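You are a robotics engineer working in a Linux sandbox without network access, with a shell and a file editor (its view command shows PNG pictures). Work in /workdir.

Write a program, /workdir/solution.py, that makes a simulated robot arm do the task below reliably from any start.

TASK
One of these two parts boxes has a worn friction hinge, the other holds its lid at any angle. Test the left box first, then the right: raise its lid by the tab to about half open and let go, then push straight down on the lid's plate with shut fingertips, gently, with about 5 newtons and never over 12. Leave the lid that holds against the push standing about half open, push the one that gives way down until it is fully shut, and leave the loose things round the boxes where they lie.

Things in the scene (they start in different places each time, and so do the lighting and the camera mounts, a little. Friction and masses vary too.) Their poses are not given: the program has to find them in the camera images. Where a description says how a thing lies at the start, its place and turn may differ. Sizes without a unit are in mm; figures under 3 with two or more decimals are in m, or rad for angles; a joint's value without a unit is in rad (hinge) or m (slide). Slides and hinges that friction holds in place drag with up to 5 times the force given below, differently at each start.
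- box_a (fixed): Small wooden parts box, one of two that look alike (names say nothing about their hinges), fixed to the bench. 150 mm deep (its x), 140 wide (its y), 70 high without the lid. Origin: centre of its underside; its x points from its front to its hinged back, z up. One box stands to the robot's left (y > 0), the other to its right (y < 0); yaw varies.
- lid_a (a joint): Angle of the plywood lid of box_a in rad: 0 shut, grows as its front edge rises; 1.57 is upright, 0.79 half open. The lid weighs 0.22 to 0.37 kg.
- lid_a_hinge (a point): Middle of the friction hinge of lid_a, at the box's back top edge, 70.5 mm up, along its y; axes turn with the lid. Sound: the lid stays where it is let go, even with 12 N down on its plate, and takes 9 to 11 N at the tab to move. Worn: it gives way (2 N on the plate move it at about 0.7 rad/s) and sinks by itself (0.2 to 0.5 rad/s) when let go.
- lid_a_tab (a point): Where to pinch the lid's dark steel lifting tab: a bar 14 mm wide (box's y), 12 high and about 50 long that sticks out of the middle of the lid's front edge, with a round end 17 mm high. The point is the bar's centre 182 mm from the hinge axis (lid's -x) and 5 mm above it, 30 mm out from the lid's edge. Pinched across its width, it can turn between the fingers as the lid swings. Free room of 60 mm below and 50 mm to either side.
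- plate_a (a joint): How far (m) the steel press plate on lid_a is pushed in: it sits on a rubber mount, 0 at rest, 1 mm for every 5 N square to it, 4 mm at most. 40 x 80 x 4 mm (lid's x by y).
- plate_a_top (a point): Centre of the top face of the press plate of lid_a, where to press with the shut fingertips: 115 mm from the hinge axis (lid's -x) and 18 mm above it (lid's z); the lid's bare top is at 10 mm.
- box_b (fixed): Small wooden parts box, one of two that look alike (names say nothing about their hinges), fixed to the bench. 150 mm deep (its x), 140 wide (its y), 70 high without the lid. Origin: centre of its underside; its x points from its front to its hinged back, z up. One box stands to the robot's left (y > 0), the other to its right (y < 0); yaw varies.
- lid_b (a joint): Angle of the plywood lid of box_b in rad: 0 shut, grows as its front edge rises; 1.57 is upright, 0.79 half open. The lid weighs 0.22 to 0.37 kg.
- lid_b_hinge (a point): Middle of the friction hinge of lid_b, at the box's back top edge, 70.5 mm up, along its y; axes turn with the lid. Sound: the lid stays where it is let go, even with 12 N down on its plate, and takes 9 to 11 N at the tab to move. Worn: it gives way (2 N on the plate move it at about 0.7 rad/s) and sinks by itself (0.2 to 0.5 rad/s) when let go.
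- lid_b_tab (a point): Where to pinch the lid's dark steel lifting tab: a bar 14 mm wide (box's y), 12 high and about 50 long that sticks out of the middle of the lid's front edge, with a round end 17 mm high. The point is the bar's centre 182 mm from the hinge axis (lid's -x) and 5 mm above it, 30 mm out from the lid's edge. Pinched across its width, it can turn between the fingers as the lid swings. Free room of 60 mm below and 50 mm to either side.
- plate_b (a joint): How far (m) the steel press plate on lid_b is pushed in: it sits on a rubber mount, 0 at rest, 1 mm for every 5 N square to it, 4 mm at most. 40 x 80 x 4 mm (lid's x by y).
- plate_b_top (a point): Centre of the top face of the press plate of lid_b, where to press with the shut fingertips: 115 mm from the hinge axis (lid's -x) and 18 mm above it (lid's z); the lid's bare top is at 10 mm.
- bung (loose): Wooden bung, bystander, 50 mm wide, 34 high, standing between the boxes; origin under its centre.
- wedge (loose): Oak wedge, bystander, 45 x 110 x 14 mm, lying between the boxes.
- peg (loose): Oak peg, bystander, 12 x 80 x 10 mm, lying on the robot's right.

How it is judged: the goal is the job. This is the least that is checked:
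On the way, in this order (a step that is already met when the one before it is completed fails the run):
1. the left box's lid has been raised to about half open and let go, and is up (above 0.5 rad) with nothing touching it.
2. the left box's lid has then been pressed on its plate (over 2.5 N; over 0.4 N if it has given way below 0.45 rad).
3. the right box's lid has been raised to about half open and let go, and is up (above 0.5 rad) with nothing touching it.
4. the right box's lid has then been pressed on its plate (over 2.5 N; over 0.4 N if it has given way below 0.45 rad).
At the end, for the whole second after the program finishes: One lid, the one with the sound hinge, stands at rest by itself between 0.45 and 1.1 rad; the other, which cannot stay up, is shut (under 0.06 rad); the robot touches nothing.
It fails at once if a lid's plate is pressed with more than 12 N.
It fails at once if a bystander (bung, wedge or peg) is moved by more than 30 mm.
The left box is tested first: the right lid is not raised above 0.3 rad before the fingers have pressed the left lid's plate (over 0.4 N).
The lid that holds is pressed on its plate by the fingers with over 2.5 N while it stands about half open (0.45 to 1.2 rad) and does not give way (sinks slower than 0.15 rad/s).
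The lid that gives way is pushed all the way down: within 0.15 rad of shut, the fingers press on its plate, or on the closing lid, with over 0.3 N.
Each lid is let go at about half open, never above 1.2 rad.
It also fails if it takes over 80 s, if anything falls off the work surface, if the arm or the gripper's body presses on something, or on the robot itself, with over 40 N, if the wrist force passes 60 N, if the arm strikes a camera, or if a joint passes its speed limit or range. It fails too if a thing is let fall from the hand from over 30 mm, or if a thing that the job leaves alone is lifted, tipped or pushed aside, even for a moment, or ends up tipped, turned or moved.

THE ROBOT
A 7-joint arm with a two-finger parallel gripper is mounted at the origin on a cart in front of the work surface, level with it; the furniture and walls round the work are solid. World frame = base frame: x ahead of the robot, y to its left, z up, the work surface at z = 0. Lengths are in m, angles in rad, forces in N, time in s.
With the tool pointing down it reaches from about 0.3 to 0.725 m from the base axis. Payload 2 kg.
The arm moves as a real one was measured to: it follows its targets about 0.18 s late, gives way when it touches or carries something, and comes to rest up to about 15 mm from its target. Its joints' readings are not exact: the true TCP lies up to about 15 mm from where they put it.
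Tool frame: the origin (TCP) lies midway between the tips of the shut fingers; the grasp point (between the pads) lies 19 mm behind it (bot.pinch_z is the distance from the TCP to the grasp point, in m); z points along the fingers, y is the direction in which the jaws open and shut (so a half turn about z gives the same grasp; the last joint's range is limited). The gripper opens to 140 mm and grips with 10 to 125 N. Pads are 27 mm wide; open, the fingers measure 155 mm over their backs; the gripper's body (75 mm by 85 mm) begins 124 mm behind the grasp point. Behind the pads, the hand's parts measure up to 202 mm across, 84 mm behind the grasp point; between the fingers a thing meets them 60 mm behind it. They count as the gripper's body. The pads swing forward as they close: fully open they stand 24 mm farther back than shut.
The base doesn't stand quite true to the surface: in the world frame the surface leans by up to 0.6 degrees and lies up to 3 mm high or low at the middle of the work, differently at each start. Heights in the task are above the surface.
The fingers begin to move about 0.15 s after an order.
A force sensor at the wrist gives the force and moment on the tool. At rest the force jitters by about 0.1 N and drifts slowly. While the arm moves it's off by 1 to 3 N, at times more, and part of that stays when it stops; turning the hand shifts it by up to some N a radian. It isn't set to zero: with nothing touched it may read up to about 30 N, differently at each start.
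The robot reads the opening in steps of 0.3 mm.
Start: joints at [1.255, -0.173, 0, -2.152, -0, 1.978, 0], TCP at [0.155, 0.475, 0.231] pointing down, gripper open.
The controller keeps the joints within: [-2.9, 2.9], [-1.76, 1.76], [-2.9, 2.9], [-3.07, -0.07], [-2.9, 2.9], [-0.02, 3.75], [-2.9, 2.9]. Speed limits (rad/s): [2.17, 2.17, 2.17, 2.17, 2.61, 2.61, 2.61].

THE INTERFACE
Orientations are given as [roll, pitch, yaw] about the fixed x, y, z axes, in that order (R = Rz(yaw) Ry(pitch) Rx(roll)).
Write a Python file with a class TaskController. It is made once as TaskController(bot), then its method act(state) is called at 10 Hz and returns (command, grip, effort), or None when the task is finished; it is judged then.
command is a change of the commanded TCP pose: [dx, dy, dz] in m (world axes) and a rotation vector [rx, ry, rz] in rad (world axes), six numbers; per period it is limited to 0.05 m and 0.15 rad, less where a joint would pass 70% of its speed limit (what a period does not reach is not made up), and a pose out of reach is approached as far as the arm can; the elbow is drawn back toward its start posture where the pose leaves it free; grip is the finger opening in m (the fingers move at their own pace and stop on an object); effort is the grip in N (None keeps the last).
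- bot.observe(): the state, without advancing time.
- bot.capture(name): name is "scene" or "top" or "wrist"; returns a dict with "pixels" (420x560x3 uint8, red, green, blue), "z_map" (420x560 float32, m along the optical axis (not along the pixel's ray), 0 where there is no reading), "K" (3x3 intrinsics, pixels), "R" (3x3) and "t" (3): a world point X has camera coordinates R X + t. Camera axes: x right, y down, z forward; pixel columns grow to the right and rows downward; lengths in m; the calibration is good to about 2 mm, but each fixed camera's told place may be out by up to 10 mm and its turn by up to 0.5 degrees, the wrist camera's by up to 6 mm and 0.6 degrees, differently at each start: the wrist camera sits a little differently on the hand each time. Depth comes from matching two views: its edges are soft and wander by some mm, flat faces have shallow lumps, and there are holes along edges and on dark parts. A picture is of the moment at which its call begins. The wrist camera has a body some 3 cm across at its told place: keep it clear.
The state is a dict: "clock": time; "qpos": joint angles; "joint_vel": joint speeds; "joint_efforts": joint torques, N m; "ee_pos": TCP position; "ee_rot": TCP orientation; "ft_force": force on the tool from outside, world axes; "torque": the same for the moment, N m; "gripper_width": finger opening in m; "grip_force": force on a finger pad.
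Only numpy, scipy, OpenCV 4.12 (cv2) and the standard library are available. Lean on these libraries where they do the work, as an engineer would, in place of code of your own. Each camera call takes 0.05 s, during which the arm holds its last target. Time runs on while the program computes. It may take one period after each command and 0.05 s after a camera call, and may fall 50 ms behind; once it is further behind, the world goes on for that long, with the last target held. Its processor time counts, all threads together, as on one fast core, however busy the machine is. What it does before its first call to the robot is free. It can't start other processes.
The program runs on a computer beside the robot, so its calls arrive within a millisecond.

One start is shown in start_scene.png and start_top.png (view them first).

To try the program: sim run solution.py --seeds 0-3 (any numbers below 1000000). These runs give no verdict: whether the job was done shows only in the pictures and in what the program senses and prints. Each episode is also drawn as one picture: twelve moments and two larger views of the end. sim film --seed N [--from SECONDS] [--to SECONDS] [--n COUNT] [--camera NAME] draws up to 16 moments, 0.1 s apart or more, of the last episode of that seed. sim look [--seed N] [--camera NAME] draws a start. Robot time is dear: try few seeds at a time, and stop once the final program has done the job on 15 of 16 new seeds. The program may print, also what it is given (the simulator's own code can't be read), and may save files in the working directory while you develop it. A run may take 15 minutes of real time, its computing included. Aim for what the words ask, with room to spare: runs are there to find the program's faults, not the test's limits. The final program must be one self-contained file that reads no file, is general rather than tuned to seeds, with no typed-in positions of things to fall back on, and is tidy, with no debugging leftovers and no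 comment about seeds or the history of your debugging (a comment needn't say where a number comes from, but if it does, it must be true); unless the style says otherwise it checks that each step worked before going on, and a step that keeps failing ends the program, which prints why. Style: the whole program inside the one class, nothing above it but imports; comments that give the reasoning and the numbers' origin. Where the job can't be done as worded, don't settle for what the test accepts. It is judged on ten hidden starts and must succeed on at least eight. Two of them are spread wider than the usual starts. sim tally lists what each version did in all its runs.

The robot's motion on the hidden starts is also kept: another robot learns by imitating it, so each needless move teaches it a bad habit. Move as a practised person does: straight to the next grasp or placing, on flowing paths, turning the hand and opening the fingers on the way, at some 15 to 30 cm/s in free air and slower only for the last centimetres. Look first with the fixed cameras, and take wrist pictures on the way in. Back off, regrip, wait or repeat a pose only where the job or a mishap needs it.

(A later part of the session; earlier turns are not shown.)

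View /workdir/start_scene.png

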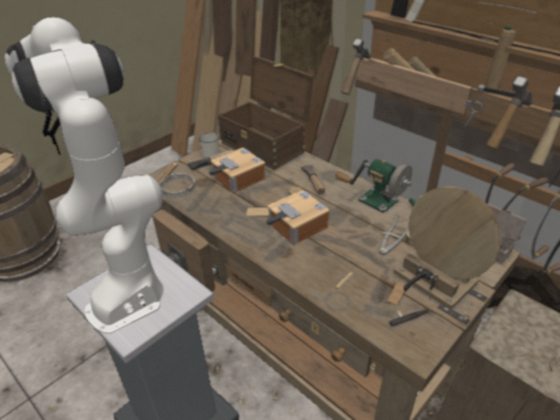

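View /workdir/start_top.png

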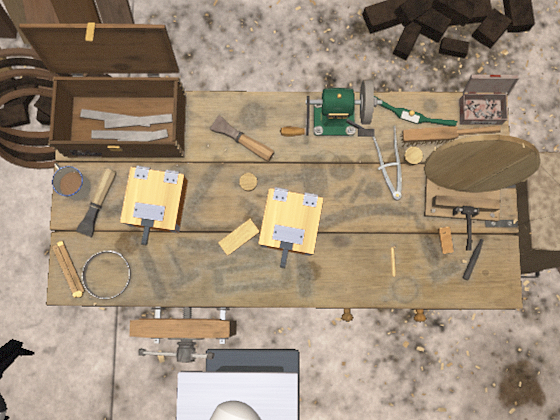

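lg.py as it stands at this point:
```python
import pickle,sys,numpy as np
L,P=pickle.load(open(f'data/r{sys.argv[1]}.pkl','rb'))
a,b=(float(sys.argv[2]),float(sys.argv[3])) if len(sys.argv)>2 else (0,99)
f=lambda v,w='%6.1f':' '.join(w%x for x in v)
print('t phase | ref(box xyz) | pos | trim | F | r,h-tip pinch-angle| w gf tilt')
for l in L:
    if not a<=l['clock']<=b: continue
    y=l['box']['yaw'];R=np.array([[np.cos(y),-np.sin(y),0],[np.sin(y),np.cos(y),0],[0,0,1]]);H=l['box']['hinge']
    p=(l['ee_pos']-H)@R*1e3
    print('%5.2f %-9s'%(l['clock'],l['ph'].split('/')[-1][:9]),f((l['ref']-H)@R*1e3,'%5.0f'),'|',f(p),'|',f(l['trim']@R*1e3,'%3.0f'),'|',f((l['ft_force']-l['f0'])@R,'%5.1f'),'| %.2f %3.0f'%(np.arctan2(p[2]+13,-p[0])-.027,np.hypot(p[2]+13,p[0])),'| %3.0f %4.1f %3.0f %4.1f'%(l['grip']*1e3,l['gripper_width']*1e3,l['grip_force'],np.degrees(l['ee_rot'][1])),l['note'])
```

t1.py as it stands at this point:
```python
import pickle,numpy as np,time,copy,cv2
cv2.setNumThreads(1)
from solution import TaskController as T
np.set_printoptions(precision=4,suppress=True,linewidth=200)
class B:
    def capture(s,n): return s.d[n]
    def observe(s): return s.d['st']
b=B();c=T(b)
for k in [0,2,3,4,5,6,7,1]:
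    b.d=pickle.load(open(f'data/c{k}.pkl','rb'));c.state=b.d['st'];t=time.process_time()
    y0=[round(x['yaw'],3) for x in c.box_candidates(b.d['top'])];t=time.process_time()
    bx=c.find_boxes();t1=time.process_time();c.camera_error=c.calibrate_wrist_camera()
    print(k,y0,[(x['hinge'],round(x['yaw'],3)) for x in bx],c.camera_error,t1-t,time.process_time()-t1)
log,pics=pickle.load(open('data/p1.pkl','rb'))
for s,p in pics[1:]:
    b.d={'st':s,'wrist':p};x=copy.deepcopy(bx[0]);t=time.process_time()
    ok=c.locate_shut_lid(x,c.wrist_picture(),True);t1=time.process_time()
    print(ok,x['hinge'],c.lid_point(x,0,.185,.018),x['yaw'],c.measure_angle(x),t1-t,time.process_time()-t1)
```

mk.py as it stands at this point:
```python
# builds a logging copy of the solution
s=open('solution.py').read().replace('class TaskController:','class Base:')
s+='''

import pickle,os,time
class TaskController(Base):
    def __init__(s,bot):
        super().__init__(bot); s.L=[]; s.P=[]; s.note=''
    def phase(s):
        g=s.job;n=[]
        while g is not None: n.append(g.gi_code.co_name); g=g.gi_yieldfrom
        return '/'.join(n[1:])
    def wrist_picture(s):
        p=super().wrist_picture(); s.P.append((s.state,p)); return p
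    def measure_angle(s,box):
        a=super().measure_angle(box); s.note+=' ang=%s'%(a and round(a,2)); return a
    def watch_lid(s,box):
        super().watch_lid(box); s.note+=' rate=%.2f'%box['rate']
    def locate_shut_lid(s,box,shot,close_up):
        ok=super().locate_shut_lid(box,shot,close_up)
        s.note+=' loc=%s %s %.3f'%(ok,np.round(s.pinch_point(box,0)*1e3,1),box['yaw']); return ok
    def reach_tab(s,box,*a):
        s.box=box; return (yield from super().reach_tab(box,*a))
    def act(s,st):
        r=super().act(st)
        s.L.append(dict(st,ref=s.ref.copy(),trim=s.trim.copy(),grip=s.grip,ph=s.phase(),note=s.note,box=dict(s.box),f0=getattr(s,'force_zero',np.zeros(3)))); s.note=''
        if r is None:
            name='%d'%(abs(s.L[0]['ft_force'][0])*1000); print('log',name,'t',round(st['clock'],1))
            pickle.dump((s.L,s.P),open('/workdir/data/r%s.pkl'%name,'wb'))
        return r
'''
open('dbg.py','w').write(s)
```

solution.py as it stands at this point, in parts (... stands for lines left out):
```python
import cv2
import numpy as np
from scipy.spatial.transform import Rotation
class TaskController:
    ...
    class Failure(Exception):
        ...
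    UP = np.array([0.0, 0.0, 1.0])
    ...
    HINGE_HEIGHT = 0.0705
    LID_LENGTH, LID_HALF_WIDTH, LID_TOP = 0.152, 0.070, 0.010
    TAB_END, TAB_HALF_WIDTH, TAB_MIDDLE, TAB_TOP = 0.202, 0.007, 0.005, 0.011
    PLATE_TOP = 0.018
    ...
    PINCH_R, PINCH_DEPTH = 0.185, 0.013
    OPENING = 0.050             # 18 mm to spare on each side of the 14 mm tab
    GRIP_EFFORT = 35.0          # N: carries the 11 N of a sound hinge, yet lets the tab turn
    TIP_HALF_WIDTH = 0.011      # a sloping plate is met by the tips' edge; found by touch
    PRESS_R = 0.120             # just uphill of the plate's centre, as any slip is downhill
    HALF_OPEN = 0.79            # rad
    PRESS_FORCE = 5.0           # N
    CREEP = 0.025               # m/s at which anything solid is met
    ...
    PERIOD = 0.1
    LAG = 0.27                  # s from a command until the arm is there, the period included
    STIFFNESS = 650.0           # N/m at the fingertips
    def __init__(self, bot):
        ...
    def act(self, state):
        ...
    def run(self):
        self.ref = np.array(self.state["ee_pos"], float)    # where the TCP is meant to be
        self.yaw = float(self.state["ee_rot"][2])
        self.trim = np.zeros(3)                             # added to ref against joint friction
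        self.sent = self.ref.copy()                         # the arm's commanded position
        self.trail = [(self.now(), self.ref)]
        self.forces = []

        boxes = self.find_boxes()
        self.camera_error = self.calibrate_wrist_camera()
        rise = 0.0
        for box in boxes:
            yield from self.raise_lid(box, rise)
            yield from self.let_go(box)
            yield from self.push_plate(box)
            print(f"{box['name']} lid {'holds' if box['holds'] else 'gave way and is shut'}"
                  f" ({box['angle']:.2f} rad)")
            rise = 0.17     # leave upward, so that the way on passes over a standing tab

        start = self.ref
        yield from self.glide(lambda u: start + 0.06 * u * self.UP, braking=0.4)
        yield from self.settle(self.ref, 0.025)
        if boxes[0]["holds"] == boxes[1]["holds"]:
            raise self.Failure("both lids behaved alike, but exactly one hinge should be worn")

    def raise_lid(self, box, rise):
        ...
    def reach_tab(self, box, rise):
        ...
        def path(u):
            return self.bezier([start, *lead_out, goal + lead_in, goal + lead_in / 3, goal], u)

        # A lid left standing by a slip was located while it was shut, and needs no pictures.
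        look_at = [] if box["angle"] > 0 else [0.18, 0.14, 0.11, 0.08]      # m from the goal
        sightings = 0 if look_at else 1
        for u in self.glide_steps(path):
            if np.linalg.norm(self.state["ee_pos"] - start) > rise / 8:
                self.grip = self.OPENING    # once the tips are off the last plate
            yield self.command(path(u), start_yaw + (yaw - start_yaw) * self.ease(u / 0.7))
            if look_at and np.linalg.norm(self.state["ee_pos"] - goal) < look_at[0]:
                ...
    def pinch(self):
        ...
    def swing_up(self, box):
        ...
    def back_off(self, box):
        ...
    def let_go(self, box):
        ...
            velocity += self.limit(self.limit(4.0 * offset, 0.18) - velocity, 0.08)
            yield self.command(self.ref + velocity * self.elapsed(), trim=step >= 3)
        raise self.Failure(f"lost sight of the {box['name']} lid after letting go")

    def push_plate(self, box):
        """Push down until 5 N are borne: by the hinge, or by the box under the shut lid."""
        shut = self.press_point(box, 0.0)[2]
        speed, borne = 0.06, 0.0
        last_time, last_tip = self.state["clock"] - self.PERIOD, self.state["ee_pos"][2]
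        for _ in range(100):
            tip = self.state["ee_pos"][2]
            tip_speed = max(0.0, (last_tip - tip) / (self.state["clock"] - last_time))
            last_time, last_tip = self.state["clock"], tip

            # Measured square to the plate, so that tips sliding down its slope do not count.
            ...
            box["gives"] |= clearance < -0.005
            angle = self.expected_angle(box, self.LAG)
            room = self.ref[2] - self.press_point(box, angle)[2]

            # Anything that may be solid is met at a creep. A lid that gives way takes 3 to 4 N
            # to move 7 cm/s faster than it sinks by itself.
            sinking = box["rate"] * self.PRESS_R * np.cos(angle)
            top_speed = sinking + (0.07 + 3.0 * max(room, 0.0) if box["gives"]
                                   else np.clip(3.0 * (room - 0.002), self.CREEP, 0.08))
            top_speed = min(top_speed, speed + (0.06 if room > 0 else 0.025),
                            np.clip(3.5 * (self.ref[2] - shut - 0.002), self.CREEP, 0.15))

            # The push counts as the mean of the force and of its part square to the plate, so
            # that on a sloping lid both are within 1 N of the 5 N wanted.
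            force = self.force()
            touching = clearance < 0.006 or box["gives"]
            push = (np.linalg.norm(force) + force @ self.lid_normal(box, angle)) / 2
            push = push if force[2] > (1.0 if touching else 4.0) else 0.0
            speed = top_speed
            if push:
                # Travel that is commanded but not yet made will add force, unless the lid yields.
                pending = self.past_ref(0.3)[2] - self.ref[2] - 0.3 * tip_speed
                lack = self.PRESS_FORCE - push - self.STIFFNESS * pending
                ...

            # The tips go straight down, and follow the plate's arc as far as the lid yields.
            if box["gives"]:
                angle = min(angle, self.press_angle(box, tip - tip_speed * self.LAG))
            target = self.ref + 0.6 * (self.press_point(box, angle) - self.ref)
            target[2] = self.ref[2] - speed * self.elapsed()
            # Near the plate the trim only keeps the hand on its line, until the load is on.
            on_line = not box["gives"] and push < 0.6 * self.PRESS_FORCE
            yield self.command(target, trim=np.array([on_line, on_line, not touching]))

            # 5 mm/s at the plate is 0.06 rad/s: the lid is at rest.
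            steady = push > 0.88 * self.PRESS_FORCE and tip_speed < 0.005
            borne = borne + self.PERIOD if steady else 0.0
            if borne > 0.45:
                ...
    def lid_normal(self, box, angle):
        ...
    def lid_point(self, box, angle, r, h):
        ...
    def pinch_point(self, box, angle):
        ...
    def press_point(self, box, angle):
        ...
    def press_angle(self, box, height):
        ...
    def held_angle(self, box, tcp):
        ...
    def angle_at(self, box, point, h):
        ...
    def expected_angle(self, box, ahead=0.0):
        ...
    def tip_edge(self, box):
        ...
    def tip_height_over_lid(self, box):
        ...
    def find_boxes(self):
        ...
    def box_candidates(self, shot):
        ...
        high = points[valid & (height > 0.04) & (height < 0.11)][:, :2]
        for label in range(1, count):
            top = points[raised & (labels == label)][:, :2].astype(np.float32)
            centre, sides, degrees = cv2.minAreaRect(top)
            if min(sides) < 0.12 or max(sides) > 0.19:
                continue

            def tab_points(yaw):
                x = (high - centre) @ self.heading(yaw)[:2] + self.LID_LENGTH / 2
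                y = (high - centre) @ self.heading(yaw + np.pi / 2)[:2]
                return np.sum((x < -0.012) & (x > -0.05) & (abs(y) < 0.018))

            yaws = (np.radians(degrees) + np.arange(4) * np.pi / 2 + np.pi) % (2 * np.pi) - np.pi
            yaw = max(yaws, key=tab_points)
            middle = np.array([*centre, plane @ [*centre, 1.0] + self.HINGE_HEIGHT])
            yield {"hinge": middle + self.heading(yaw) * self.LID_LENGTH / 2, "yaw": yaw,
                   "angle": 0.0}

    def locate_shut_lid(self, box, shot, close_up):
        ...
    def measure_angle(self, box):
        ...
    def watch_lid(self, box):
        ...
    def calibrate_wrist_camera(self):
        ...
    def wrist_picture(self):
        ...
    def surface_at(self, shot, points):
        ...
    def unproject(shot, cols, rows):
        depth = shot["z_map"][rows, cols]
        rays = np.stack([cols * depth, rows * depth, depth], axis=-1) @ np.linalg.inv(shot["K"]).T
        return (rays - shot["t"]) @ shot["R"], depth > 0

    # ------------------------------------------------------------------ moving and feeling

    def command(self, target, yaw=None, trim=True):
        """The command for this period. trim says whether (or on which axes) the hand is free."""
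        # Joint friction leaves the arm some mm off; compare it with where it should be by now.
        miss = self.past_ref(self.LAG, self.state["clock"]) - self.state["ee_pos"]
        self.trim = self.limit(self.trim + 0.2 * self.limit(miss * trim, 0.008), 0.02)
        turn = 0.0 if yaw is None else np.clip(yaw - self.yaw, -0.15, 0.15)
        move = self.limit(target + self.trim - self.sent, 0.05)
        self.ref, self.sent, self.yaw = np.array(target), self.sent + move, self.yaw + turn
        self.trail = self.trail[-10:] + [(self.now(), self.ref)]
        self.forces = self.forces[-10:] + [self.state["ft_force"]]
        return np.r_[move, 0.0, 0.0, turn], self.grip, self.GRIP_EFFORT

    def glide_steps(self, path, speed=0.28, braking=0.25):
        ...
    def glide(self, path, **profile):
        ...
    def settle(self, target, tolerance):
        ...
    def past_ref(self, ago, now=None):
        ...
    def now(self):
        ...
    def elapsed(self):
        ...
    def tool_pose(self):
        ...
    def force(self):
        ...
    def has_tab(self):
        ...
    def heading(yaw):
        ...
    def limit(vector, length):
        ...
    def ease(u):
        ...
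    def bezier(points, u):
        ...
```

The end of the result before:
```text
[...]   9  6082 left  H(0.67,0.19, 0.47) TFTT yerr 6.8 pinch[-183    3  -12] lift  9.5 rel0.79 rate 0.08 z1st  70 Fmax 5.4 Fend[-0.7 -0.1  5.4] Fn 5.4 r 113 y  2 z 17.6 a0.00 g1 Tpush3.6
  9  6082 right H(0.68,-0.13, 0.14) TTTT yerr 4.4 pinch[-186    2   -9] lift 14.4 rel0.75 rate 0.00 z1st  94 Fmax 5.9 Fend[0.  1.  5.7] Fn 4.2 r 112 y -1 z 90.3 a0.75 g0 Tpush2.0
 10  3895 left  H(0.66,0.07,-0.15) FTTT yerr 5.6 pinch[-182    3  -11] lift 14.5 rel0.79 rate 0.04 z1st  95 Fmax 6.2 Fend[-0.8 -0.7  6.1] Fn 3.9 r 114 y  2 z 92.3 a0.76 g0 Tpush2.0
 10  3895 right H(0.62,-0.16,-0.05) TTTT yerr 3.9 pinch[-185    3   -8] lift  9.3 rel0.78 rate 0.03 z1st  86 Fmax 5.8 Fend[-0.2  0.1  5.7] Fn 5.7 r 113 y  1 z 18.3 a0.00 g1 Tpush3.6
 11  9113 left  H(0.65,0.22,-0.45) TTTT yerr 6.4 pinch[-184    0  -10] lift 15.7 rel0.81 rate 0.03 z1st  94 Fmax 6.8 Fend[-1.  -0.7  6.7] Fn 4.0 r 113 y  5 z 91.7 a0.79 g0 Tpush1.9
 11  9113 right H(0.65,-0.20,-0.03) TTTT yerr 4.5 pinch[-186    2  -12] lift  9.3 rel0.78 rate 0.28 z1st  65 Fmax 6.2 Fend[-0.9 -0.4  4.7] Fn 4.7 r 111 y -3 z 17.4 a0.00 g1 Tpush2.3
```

```bash
cd /workdir; python3 lg.py 9113 6.5 17 | cut -c1-150; echo; python3 lg.py 6122 12 17 | grep push| cut -c1-150; sim film --seed 10 --from 6 --to 14 --n 16 --camera scene
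```

```text
t phase | ref(box xyz) | pos | trim | F | r,h-tip pinch-angle| w gf tilt
 6.55 push_plat   -61     0    84 |  -57.0    4.5   91.7 |   4   2  -1 |  -1.0  -0.7   6.7 | 1.04 119 |   0 -0.0   2  0.6 
 6.65 reach_tab   -66   445   104 |  -61.3  447.9   98.1 |   4   0  -2 |  -1.2  -0.2   6.6 | 1.04 127 |   0 -0.0   2  0.6  ang=0.77
 6.80 reach_tab   -67   444   119 |  -61.3  447.9   98.2 |   3  -0  -3 |  -1.0  -0.2   5.7 | 1.04 127 |   0 -0.0   2  0.6 
 6.90 reach_tab   -68   439   139 |  -60.8  447.6   99.3 |   2  -1  -4 |   0.8   0.0   0.4 | 1.05 128 |   0 -0.0   0  0.5 
 7.00 reach_tab   -72   423   161 |  -60.3  447.9  101.6 |   1  -1  -3 |  -0.5   0.6  -1.1 | 1.06 130 |   0 -0.0   0  0.4 
 7.10 reach_tab   -78   400   175 |  -60.8  446.7  109.3 |   1  -2  -1 |  -1.1   0.7  -1.5 | 1.08 137 |   0 -0.0   0  0.3 
 7.20 reach_tab   -85   374   183 |  -63.2  440.0  125.4 |   0  -2   0 |  -0.1   1.2  -1.3 | 1.12 152 |  50 -0.0   0  0.2 
 7.30 reach_tab   -92   347   186 |  -65.6  425.7  147.6 |  -1  -3   2 |  -1.0   0.3  -0.8 | 1.16 174 |  50 -0.0   0  0.2 
 7.40 reach_tab  -100   320   187 |  -67.8  404.0  169.0 |  -2  -4   2 |  -1.0   1.6  -0.4 | 1.19 194 |  50  9.9   0 -0.1 
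 7.50 reach_tab  -107   293   185 |  -72.1  376.5  183.2 |  -3  -5   2 |  -2.1   1.4   0.8 | 1.19 209 |  50 34.8   0 -0.2 
 7.60 reach_tab  -114   266   182 |  -79.0  346.3  189.5 |  -4  -6   2 |  -1.1  -0.2   0.4 | 1.17 217 |  50 49.9   0 -0.2 
 7.70 reach_tab  -121   240   177 |  -89.5  315.6  190.0 |  -6  -6   2 |  -1.0   0.3   2.1 | 1.13 222 |  50 49.9   0  0.3 
 7.80 reach_tab  -128   213   171 | -101.8  286.0  187.3 |  -7  -6   1 |  -0.3   0.1   1.8 | 1.07 225 |  50 49.9   0  1.0 
 7.90 reach_tab  -135   187   164 | -112.5  257.9  182.9 |  -8  -6   1 |  -2.4  -1.8   0.0 | 1.02 226 |  50 49.9   0  1.3 
 8.00 reach_tab  -142   162   155 | -122.0  230.7  177.0 |  -8  -6   0 |  -0.6   0.7   1.3 | 0.97 226 |  50 49.9   0  1.5 
 8.10 reach_tab  -149   136   145 | -131.1  204.1  169.8 |  -8  -5   0 |  -1.5  -0.3  -0.2 | 0.92 225 |  50 49.9   0  1.5 
 8.20 reach_tab  -155   112   133 | -139.6  178.1  161.4 |  -8  -5  -0 |  -0.2  -0.6  -0.1 | 0.87 223 |  50 49.9   0  1.5 
 8.30 reach_tab  -162    88   120 | -147.5  152.7  151.8 |  -7  -5  -0 |  -0.4  -0.9   0.2 | 0.81 221 |  50 49.9   0  1.5 
 8.40 reach_tab  -167    66   106 | -154.7  128.0  141.1 |  -6  -5  -0 |  -0.8  -0.7   0.3 | 0.76 218 |  50 49.9   0  1.4 
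 8.50 reach_tab  -181    43    80 | -173.7  109.4  120.5 |  -5  -5   0 |  -0.3  -1.2  -1.2 | 0.63 219 |  50 49.9   0  1.3  loc=True [ 470.1 -200.4   6
 8.65 reach_tab  -183    22    60 | -184.5   77.3  102.5 |  -4  -5  -0 |  -1.0  -1.5   0.4 | 0.53 218 |  50 49.9   0  1.2  loc=True [ 470.2 -199.4   6
 8.80 reach_tab  -184    13    47 | -190.1   52.6   88.2 |  -3  -6  -1 |  -1.1  -2.0   1.1 | 0.46 215 |  50 49.9   0  0.8 
 8.90 reach_tab  -184     5    29 | -190.0   36.6   78.3 |  -2  -6  -2 |  -0.9  -1.1   1.1 | 0.42 211 |  50 49.9   0  0.6  loc=True [ 469.2 -199.3   6
 9.05 reach_tab  -184     2    14 | -190.4   14.7   57.9 |  -1  -6  -3 |  -2.3  -1.9   0.5 | 0.33 203 |  50 49.9   0  0.7  loc=True [ 468.1 -199.8   6
 9.20 reach_tab  -185     1     6 | -190.6    3.3   37.6 |   0  -6  -4 |  -0.2  -2.3   0.8 | 0.23 197 |  50 49.9   0  0.9 
 9.30 reach_tab  -185     0    -0 | -190.3   -0.6   25.0 |   2  -5  -5 |  -1.2  -0.2  -0.2 | 0.17 194 |  50 49.9   0  1.0 
 9.40 reach_tab  -185     0    -5 | -190.2   -3.3   12.9 |   3  -4  -5 |  -0.6  -0.3  -1.0 | 0.11 192 |  50 49.9   0  1.1 
 9.50 reach_tab  -185     0    -7 | -190.0   -4.5    2.7 |   4  -3  -5 |   0.1  -0.7  -1.6 | 0.06 191 |  50 49.9   0  1.2 
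 9.60 reach_tab  -185     0    -8 | -189.1   -4.4   -4.6 |   5  -2  -4 |  -0.9  -0.3  -0.4 | 0.02 189 |  50 49.9   0  1.3 
 9.70 pinch      -185     0    -8 | -188.0   -3.3   -9.1 |   5  -2  -3 |   0.1  -0.7  -0.4 | -0.01 188 |   0 49.9   0  1.3 
 9.80 pinch      -185     0    -8 | -187.2   -2.0  -11.4 |   6  -1  -2 |  -0.3  -0.6   0.1 | -0.02 187 |   0 49.9   0  1.3 
 9.90 pinch      -185     0    -8 | -186.6   -0.8  -11.8 |   6  -1  -2 |  -0.5  -0.5   0.7 | -0.02 187 |   0 40.0   0  1.3 
10.00 pinch      -185     0    -8 | -186.1    0.2  -11.9 |   6  -1  -2 |  -1.4  14.3   8.5 | -0.02 186 |   0 15.3   9  1.3 
10.10 swing_up   -185    -0    -2 | -186.2    1.9  -11.6 |   6  -1  -2 |  -0.6   1.1   0.0 | -0.02 186 |   0 12.6  37  1.3 
10.20 swing_up   -184    -0     9 | -186.2    1.9  -11.7 |   6  -1  -2 |  -1.5   1.0   2.9 | -0.02 186 |   0 12.6  37  1.3 
10.30 swing_up   -181    -0    25 | -186.1    1.9  -11.6 |   6  -1  -2 |  -1.6   0.7  -0.1 | -0.02 186 |   0 12.6  37  1.2 
10.40 swing_up   -177     0    41 | -185.9    1.9  -10.9 |   6  -1  -2 |  -2.7   0.4  -2.6 | -0.02 186 |   0 12.6  37  1.2 
10.50 swing_up   -171     0    57 | -185.8    1.8   -6.6 |   6  -1  -2 |  -1.6  -0.4  -6.1 | 0.01 186 |   0 12.6  36  1.3 
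10.60 swing_up   -164     0    72 | -185.2    1.7    2.8 |   6  -1  -2 |  -3.1  -1.3  -6.4 | 0.06 186 |   0 12.6  37  1.7 
10.70 swing_up   -156    -0    86 | -183.5    1.5   16.3 |   6  -1  -2 |  -4.6  -0.8  -5.9 | 0.13 186 |   0 12.6  37  2.0 
10.80 swing_up   -147     0   100 | -180.2    1.2   31.9 |   6  -1  -2 |  -5.2  -1.4  -6.1 | 0.22 186 |   0 12.6  38  2.3 
10.90 swing_up   -136    -0   113 | -175.3    0.9   47.8 |   6  -1  -2 |  -5.7  -0.5  -6.5 | 0.31 186 |   0 12.6  38  2.4 
11.00 swing_up   -124     0   124 | -169.1    0.6   63.1 |   6  -1  -2 |  -5.0  -1.0  -6.5 | 0.40 185 |   0 12.6  38  2.5 
11.10 swing_up   -113    -0   133 | -161.2    0.3   78.5 |   6  -1  -2 |  -5.7  -2.4  -6.9 | 0.49 185 |   0 12.6  38  2.4 
11.20 swing_up   -108     0   137 | -151.7   -0.0   93.4 |   6  -1  -2 |  -5.1  -2.5  -6.2 | 0.58 185 |   0 12.6  38  2.1 
11.30 let_go     -108     0   137 | -142.2   -0.4  105.9 |   6  -1  -2 |  -4.8  -1.7  -5.2 | 0.67 185 |  50 12.6  38  2.1 
11.40 let_go     -100     0   137 | -134.4   -0.6  114.7 |   6  -1  -2 |  -6.6  -2.3  -3.4 | 0.73 185 |  50 12.6  38  2.2 
11.50 let_go      -77    -0   135 | -127.2   -1.4  120.3 |   6  -1  -2 |  -1.2  -1.2  -0.7 | 0.78 184 |  50 22.5   0  2.0  ang=0.78 rate=0.00
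11.65 push_plat   -70    -0   123 | -107.6    0.3  131.6 |   7  -1  -2 |  -0.3  -0.5   0.8 | 0.90 180 |   0 49.9   0  0.5  ang=0.74 rate=0.00
11.80 push_plat   -74     0   107 |  -88.0    0.8  135.5 |   8  -1  -3 |   0.9  -0.7   1.9 | 1.01 173 |   0 49.9   0 -0.4  ang=0.7 rate=0.27
11.95 push_plat   -78    -0    92 |  -75.0    0.3  126.7 |   8  -1  -3 |   0.3   0.2   1.2 | 1.05 159 |   0 27.7   0 -0.0  ang=0.66 rate=0.27
12.10 push_plat   -81    -0    71 |  -73.1   -0.5  109.5 |   8  -1  -3 |  -0.1   0.3   0.7 | 1.01 143 |   0  0.0   0  1.0  ang=0.62 rate=0.27
12.25 push_plat   -87     0    55 |  -72.8   -2.8   94.0 |   8  -1  -3 |   0.3  -0.4   0.2 | 0.95 129 |   0  0.0   0  1.3  ang=0.57 rate=0.30
12.40 push_plat   -95    -0    45 |  -74.6   -3.9   76.9 |   8  -1  -3 |   0.2  -0.5   0.7 | 0.85 117 |   0  0.0   0  1.2 
12.50 push_plat  -102    -0    36 |  -77.9   -3.8   64.7 |   8  -1  -3 |  -1.9  -1.4   5.7 | 0.76 110 |   0 -0.0   2  1.3 
12.60 push_plat  -105    -0    31 |  -83.7   -3.7   54.1 |   8  -1  -3 |  -1.5  -0.1   5.6 | 0.65 107 |   0 -0.0   2  1.6 
12.70 push_plat  -108    -0    27 |  -88.8   -3.6   43.5 |   8  -1  -3 |  -0.4   0.2   2.9 | 0.54 105 |   0 -0.0   2  1.6 
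12.80 push_plat  -108     0    24 |  -92.4   -3.3   33.8 |   8  -1  -3 |   0.5   0.4   1.5 | 0.44 104 |   0 -0.0   1  1.4 
12.90 push_plat  -109     0    22 |  -94.8   -3.1   26.4 |   8  -1  -3 |   0.2  -0.5   0.8 | 0.37 103 |   0 -0.0   0  1.2 
13.00 push_plat  -109     0    19 |  -97.9   -3.0   21.1 |   8  -1  -3 |  -0.6  -0.6   0.7 | 0.31 104 |   0 -0.0   0  1.3 
13.10 push_plat  -109     0    17 |  -99.9   -3.1   17.8 |   8  -1  -3 |  -0.3   0.2   3.8 | 0.27 105 |   0 -0.0   2  1.3 
13.20 push_plat  -109    -0    18 |  -99.9   -3.0   17.9 |   8  -1  -3 |  -0.4   0.0   3.2 | 0.27 105 |   0 -0.0   1  1.2 
13.30 push_plat  -109     0    17 |  -99.9   -2.9   17.7 |   8  -1  -3 |  -0.7  -0.3   4.1 | 0.27 105 |   0 -0.0   2  1.2 
13.40 push_plat  -109    -0    16 |  -99.9   -2.9   17.6 |   8  -1  -3 |  -1.0   0.0   4.1 | 0.27 104 |   0 -0.0   2  1.1 
13.50 push_plat  -109     0    16 |  -99.9   -2.9   17.7 |   8  -1  -3 |  -0.5  -0.3   4.1 | 0.27 105 |   0 -0.0   2  1.1 
13.60 push_plat  -109     0    16 |  -99.9   -2.9   17.5 |   8  -1  -3 |  -1.0  -0.2   4.6 | 0.27 104 |   0 -0.0   2  1.1 
13.70 push_plat  -109     0    16 |  -99.9   -2.9   17.5 |   8  -1  -3 |  -1.1  -0.3   4.6 | 0.27 104 |   0 -0.0   2  1.0 
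13.80 push_plat  -109    -0    16 |  -99.9   -2.9   17.5 |   8  -1  -3 |  -0.9  -0.2   4.6 | 0.27 104 |   0 -0.0   2  1.0 
13.90 push_plat  -109     0    16 |  -99.9   -2.9   17.4 |   8  -1  -3 |  -0.9  -0.3   4.7 | 0.27 104 |   0 -0.0   2  1.0 
14.00 push_plat  -109     0    16 |  -99.9   -2.9   17.4 |   8  -1  -3 |  -0.9  -0.4   4.7 | 0.27 104 |   0 -0.0   2  1.0 
14.10 glide      -109     0    29 |  -99.9   -2.9   17.4 |   7  -1  -3 |  -1.1  -0.4   4.9 | 0.27 104 |   0 -0.0   2  1.0  ang=0.0
14.25 glide      -109     0    44 |  -99.9   -2.9   17.5 |   5  -1  -3 |  -0.9  -0.3   4.5 | 0.27 104 |   0 -0.0   2  1.0 
14.35 glide      -109     0    56 |  -99.6   -2.9   18.9 |   4  -0  -3 |  -0.7   0.1  -0.9 | 0.28 105 |   0 -0.0   0  0.9 
14.45 glide      -109     0    65 |  -97.9   -2.7   23.3 |   3   0  -2 |  -0.0   0.1  -0.6 | 0.33 104 |   0 -0.0   0  0.5 
14.55 glide      -109     0    71 |  -97.8   -1.8   32.3 |   2   0  -0 |  -0.2  -1.5  -0.6 | 0.41 108 |   0 -0.0   0  0.2 
14.65 glide      -109     0    74 |  -99.4   -0.6   44.4 |   1   0   1 |  -0.2   0.2   0.2 | 0.50 115 |   0 -0.0   0 -0.0 
14.75 glide      -109     0    76 | -101.2    0.3   56.6 |   0   0   2 |  -0.6   0.8   0.0 | 0.58 123 |   0 -0.0   0 -0.2 
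14.85            -109     0    76 | -102.6    0.9   65.9 |   0   0   2 |  -0.6   1.3   0.9 | 0.63 129 |   0 -0.0   0 -0.4 

12.10 push_plat   -62    -0   131 |  -89.2   -2.3  135.2 |   7  -3  -2 |  -0.2   0.2   1.6 | 1.00 173 |   0 49.9   0 -0.2  ang=0.8 rate=0.00
12.25 push_plat   -60    -0   120 |  -71.5   -3.1  131.5 |   8  -2  -2 |   0.7  -0.6   0.4 | 1.08 161 |   0 27.7   0 -0.2  ang=0.8 rate=0.00
12.40 push_plat   -60    -0   111 |  -61.8   -4.1  125.5 |   8  -1  -1 |   0.6   0.4   1.1 | 1.12 152 |   0  0.0   0  0.0  ang=0.8 rate=0.00
12.55 push_plat   -60     0   106 |  -60.0   -3.5  118.7 |   7  -1  -0 |   0.5   0.3   0.6 | 1.12 145 |   0  0.0   0  0.5  ang=0.8 rate=0.00
12.70 push_plat   -60    -0   104 |  -61.0   -2.0  111.9 |   8  -0  -0 |  -0.7   0.5  -0.0 | 1.09 139 |   0  0.0   0  1.1 
12.80 push_plat   -60    -0   101 |  -60.8   -1.4  108.5 |   8  -0  -0 |  -0.6   0.6   0.2 | 1.08 136 |   0  0.0   0  1.3 
12.90 push_plat   -60     0    99 |  -59.9   -1.1  106.0 |   8   0  -0 |  -0.1   0.7   0.0 | 1.08 133 |   0  0.0   0  1.3 
13.00 push_plat   -60    -0    96 |  -58.9   -0.8  103.9 |   8   0  -0 |  -0.2   0.1   0.1 | 1.08 131 |   0  0.0   0  1.3 
13.10 push_plat   -60    -0    94 |  -58.1   -0.6  101.8 |   7   0  -0 |   0.1   0.1   0.3 | 1.08 129 |   0  0.0   0  1.3 
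13.20 push_plat   -60    -0    91 |  -57.7   -0.3   99.5 |   7   0  -0 |   0.4   0.7  -0.0 | 1.07 126 |   0  0.0   0  1.3 
13.30 push_plat   -60     0    89 |  -57.6    0.0   97.1 |   7   0  -0 |  -0.1  -0.2   0.6 | 1.06 124 |   0  0.0   0  1.3 
13.40 push_plat   -60     0    86 |  -57.5    0.2   95.2 |   6   0  -0 |   0.2   0.2   0.7 | 1.06 123 |   0  0.0   0  1.3 
13.50 push_plat   -60    -0    84 |  -57.7    0.2   93.4 |   6   0  -0 |  -0.1   0.6   1.0 | 1.05 121 |   0  0.0   0  1.2 
13.60 push_plat   -60     0    81 |  -58.1    0.3   91.4 |   5   0  -0 |   0.1   0.7   1.2 | 1.04 119 |   0 -0.0   0  1.2 
13.70 push_plat   -70    -0    76 |  -58.5    0.2   89.3 |   5   0  -0 |  -0.2   0.2   1.2 | 1.02 118 |   0 -0.0   0  1.2 
13.80 push_plat   -76    -0    72 |  -59.0    0.2   86.9 |   5   0  -0 |   0.5   0.1   2.2 | 1.01 116 |   0 -0.0   0  1.2 
13.90 push_plat   -82    -0    66 |  -60.7   -0.2   83.2 |   5   0  -0 |  -0.0   0.9   4.0 | 0.98 114 |   0 -0.0   1  1.2 
14.00 push_plat   -88    -0    59 |  -64.8   -0.6   78.2 |   5   0  -0 |  -0.5   2.2   3.4 | 0.93 112 |   0 -0.0   2  1.3 
14.10 push_plat   -92    -0    52 |  -69.8   -0.6   72.9 |   5   0  -0 |  -0.2   1.8   3.9 | 0.86 111 |   0 -0.0   1  1.4 
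14.20 push_plat   -97    -0    45 |  -74.6   -0.6   66.8 |   5   0  -0 |   0.9   1.6   4.4 | 0.79 109 |   0 -0.0   2  1.3 
14.30 push_plat  -100    -0    38 |  -79.3   -0.5   60.1 |   5   0  -0 |   0.5   1.5   3.7 | 0.72 108 |   0 -0.0   1  1.2 
14.40 push_plat  -104     0    32 |  -83.6   -0.4   52.9 |   5   0  -0 |   0.0   1.4   3.0 | 0.64 106 |   0 -0.0   1  1.1 
14.50 push_plat  -106    -0    28 |  -87.3   -0.3   45.4 |   5   0  -0 |   2.0   1.0   2.7 | 0.56 105 |   0 -0.0   1  1.1 
14.60 push_plat  -108    -0    25 |  -90.3   -0.2   38.2 |   5   0  -0 |   2.4   0.9   1.7 | 0.49 104 |   0 -0.0   1  1.0 
14.70 push_plat  -108    -0    23 |  -93.0   -0.1   32.1 |   5   0  -0 |   2.6  -0.3   1.4 | 0.42 103 |   0 -0.0   1  0.9 
14.80 push_plat  -109    -0    20 |  -96.5   -0.3   27.3 |   5   0  -0 |   1.1   0.4   0.8 | 0.37 105 |   0 -0.0   1  0.9 
14.90 push_plat  -109    -0    18 | -100.0   -0.4   23.5 |   5   0  -0 |   0.2   0.4   0.8 | 0.32 106 |   0 -0.0   0  1.1 
15.00 push_plat  -109     0    15 | -102.6   -0.3   20.6 |   5   0  -0 |  -0.0  -0.2   0.7 | 0.29 108 |   0 -0.0   0  1.2 
15.10 push_plat  -109    -0    13 | -104.3    0.0   18.3 |   5   0  -0 |   0.6   0.3   0.5 | 0.26 109 |   0  0.0   0  1.2 
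15.20 push_plat  -109    -0    10 | -104.7    0.2   16.6 |   5   0  -0 |   0.2   0.4   2.8 | 0.25 109 |   0 -0.0   1  1.2 
15.30 push_plat  -109     0    11 | -104.7    0.2   16.4 |   5   0  -0 |  -0.5   0.5   4.3 | 0.25 109 |   0 -0.0   2  1.2 
15.40 push_plat  -109    -0    10 | -104.7    0.2   16.1 |   5   0  -0 |  -0.4   0.7   5.0 | 0.24 109 |   0 -0.0   2  1.1 
15.50 push_plat  -109     0    10 | -104.7    0.2   16.0 |   5   0  -0 |  -0.7   0.7   5.6 | 0.24 109 |   0 -0.0   3  1.1 
15.60 push_plat  -109     0    10 | -104.7    0.2   16.0 |   5   0  -0 |  -0.7   0.7   5.4 | 0.24 109 |   0 -0.0   3  1.1 
15.70 push_plat  -109     0    10 | -104.7    0.2   16.0 |   5   0  -0 |  -0.8   0.8   5.6 | 0.24 109 |   0 -0.0   3  1.1 
15.80 push_plat  -109    -0     9 | -104.7    0.2   16.0 |   5   0  -0 |  -0.7   0.7   5.7 | 0.24 109 |   0 -0.0   3  1.1 
15.90 push_plat  -109     0     9 | -104.7    0.2   16.0 |   5   0  -0 |  -0.7   0.7   5.5 | 0.24 109 |   0 -0.0   3  1.1 
16.00 push_plat  -109     0     9 | -104.7    0.2   16.0 |   5   0  -0 |  -0.7   0.6   5.7 | 0.24 109 |   0 -0.0   3  1.1 
16.10 push_plat  -109    -0     9 | -104.7    0.2   15.9 |   5   0  -0 |  -1.0   0.8   6.0 | 0.24 109 |   0 -0.0   3  1.1 
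picture: /workdir/pics/part_0_10.png
```

View /workdir/pics/part_0_10.png

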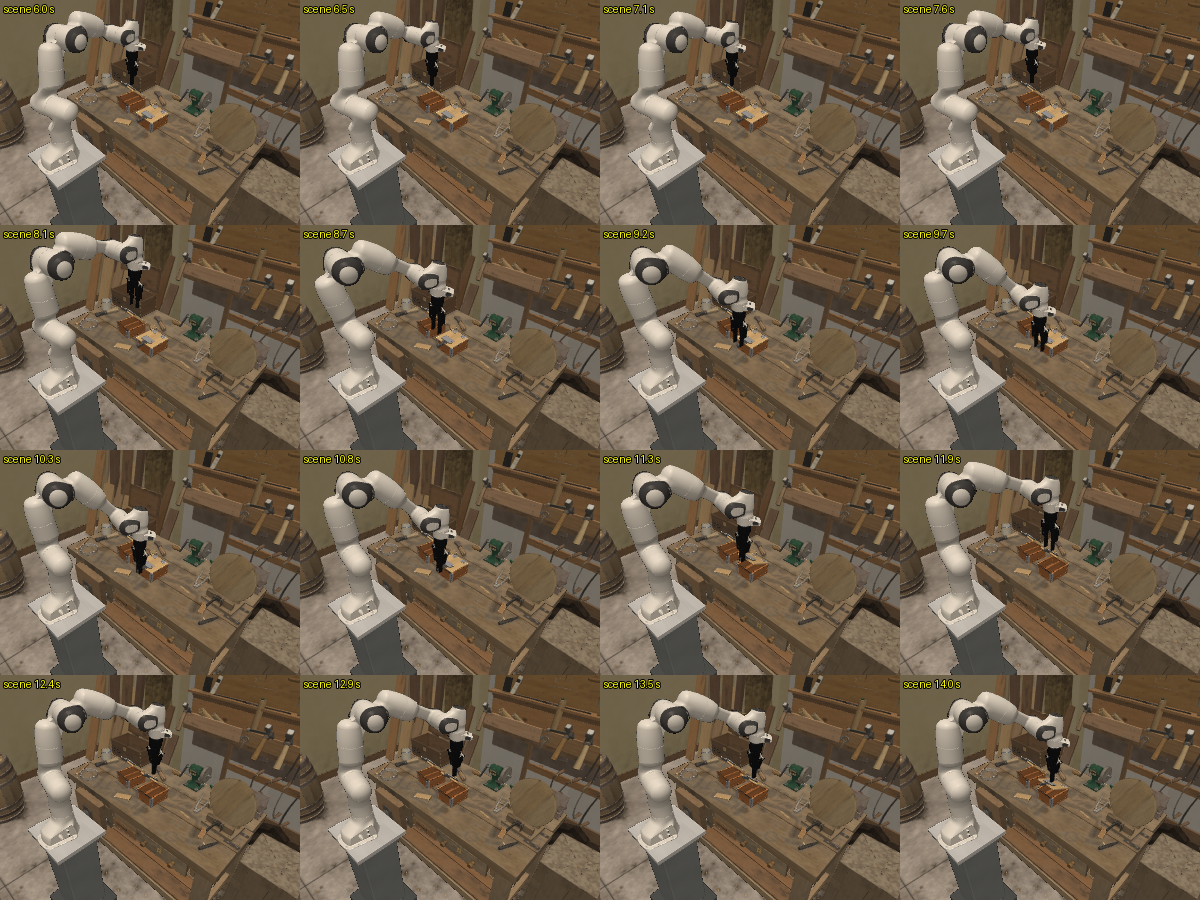

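```bash
cd /workdir; python3 - <<'E'
s=open('solution.py').read()
def rep(a,b):
    global s
    assert a in s,a
    s=s.replace(a,b)
rep('on_line = not box["gives"] and push < 0.6','on_line = push < 0.6')
rep("0.07 + 3.0 * max(room, 0.0)","0.07 + 2.0 * max(room, 0.0)")
rep('''            def tab_points(yaw):
                x = (high - centre) @ self.heading(yaw)[:2] + self.LID_LENGTH / 2
                y = (high - centre) @ self.heading(yaw + np.pi / 2)[:2]
                return np.sum((x < -0.012) & (x > -0.05) & (abs(y) < 0.018))
''','''            def tab_points(yaw):
                """High points where the tab would be, less those beside it (a wide neighbour)."""
                x = (high - centre) @ self.heading(yaw)[:2] + self.LID_LENGTH / 2
                y = abs((high - centre) @ self.heading(yaw + np.pi / 2)[:2])[(x < -0.012) & (x > -0.05)]
                return np.sum(y < 0.018) - np.sum((y > 0.018) & (y < 0.04))
''')
rep('''        self.yaw = float(self.state["ee_rot"][2])
''','''        self.yaw = self.sent_yaw = float(self.state["ee_rot"][2])
''')
rep('''        turn = 0.0 if yaw is None else np.clip(yaw - self.yaw, -0.15, 0.15)
''','''        turn = np.clip(self.yaw - self.sent_yaw, -0.15, 0.15)
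''')
rep("self.ref, self.sent, self.yaw = np.array(target), self.sent + move, self.yaw + turn","self.ref, self.sent, self.sent_yaw = np.array(target), self.sent + move, self.sent_yaw + turn")
rep("def command(self, target, yaw=None, trim=True):","def command(self, target, trim=True):")
rep('''            yield self.command(path(u), start_yaw + (yaw - start_yaw) * self.ease(u / 0.7))
''','''            self.yaw = start_yaw + (yaw - start_yaw) * self.ease(u / 0.7)
            yield self.command(path(u))
''')
rep('''            push = (np.linalg.norm(force) + force''','''            box["peak"] = max(box["peak"], np.linalg.norm(force))
            push = (np.linalg.norm(force) + force''')
rep("        speed, borne = 0.06, 0.0\n","        speed, borne, box[\"peak\"] = 0.06, 0.0, 0.0\n")
rep('''f" ({box['angle']:.2f} rad)")''','''f" ({box['angle']:.2f} rad, pushed with at most {box['peak']:.1f} N)")''')
open('solution.py','w').write(s)
E
OMP_NUM_THREADS=1 python3 t1.py | head -8 | cut -c1-200
python3 mk.py
cp dbg.py fault.py; cat >> fault.py <<'E'
    tries=0
    def pinch(s):
        s.tries+=1
        if s.tries==1:   # miss: shut the fingers in front of the tab
            a=s.ref; yield from s.glide(lambda u:a-u*.045*s.heading(s.box['yaw'])); yield from s.settle(s.ref,.005)
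        return (yield from super().pinch())
    def command(s,t,trim=True):
        c,g,e=super().command(t,trim)
        if s.tries in(2,4) and getattr(s,'sw',0) and s.held_angle(s.box,s.state['ee_pos'])>.25: g=.03   # slip
        return c,g,e
    def swing_up(s,box):
        s.sw=1; r=yield from super().swing_up(box); s.sw=0; return r
E
cp dbg.py worn.py; cat >> worn.py <<'E'
    def find_boxes(s):
        b=super().find_boxes()[1]; return [b]
    def run(s):
        try: yield from super().run()
        except IndexError: return
E
sim run fault.py --seeds 4 | tee o.txt; sim run worn.py --seeds 11
```

```text
0 [np.float64(-0.039), np.float64(-0.502)] [(array([0.5895, 0.089 , 0.0804]), np.float64(-0.472)), (array([ 0.6804, -0.127 ,  0.0815]), np.float64(-0.069))] [-0.0006 -0.0001 -0.003 ] 0.049503599000000
2 [np.float64(-0.246), np.float64(-0.683)] [(array([0.6798, 0.1018, 0.0835]), np.float64(-0.276)), (array([ 0.5621, -0.297 ,  0.079 ]), np.float64(-0.683))] [ 0.0039 -0.001   0.0014] 0.046469395999999
3 [np.float64(0.083), np.float64(-0.429)] [(array([0.657 , 0.1478, 0.0672]), np.float64(-0.429)), (array([ 0.6901, -0.1361,  0.0645]), np.float64(0.098))] [ 0.002   0.0042 -0.0005] 0.04570055400000000
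4 [np.float64(-0.119), np.float64(0.168)] [(array([0.6068, 0.2264, 0.0749]), np.float64(0.153)), (array([ 0.6298, -0.2576,  0.0711]), np.float64(-0.149))] [0.0009 0.0015 0.0003] 0.04703651600000003 0.
5 [np.float64(-0.074), np.float64(-0.088)] [(array([0.6234, 0.0555, 0.0651]), np.float64(-0.073)), (array([ 0.694 , -0.1699,  0.0614]), np.float64(-0.044))] [-0.0053 -0.0015  0.0009] 0.046419727000000
6 [np.float64(0.295), np.float64(0.225)] [(array([0.6348, 0.1876, 0.0732]), np.float64(0.31)), (array([ 0.6229, -0.1375,  0.0743]), np.float64(0.27))] [ 0.0007 -0.0017 -0.0031] 0.04586448600000004 0.0
7 [np.float64(-0.553), np.float64(0.176)] [(array([0.6676, 0.0835, 0.0621]), np.float64(-0.568)), (array([ 0.6564, -0.1404,  0.0615]), np.float64(0.191))] [-0.0017 -0.      0.0043] 0.04672275599999997
1 [np.float64(-0.372), np.float64(0.116)] [(array([0.6693, 0.1685, 0.0817]), np.float64(-0.417)), (array([ 0.6617, -0.2313,  0.0777]), np.float64(0.116))] [ 0.0028 -0.0017 -0.0015] 0.04936220799999991
seed 4: ran (29.7 s)
  peaks (forces smoothed over 0.04 s; joint_speed as a share of its limit): {'wrist_N': 14.7, 'joint_speed': 0.47}
  printed:
    left lid: missed or lost the tab
    left lid: missed or lost the tab
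    left lid holds (0.76 rad, pushed with at most 6.3 N)
    right lid: missed or lost the tab
    right lid gave way and is shut (0.01 rad, pushed with at most 5.6 N)
    log 13671 t 28.4
seed 4 drawn, picture: /workdir/pics/film_23_4.png
1 run
seed 11: ran (11.5 s)
  peaks (forces smoothed over 0.04 s; joint_speed as a share of its limit): {'wrist_N': 9.66, 'joint_speed': 0.33}
  printed:
    right lid gave way and is shut (0.00 rad, pushed with at most 5.0 N)
    log 9113 t 10.2
seed 11 drawn, picture: /workdir/pics/film_24_11.png
1 run
```

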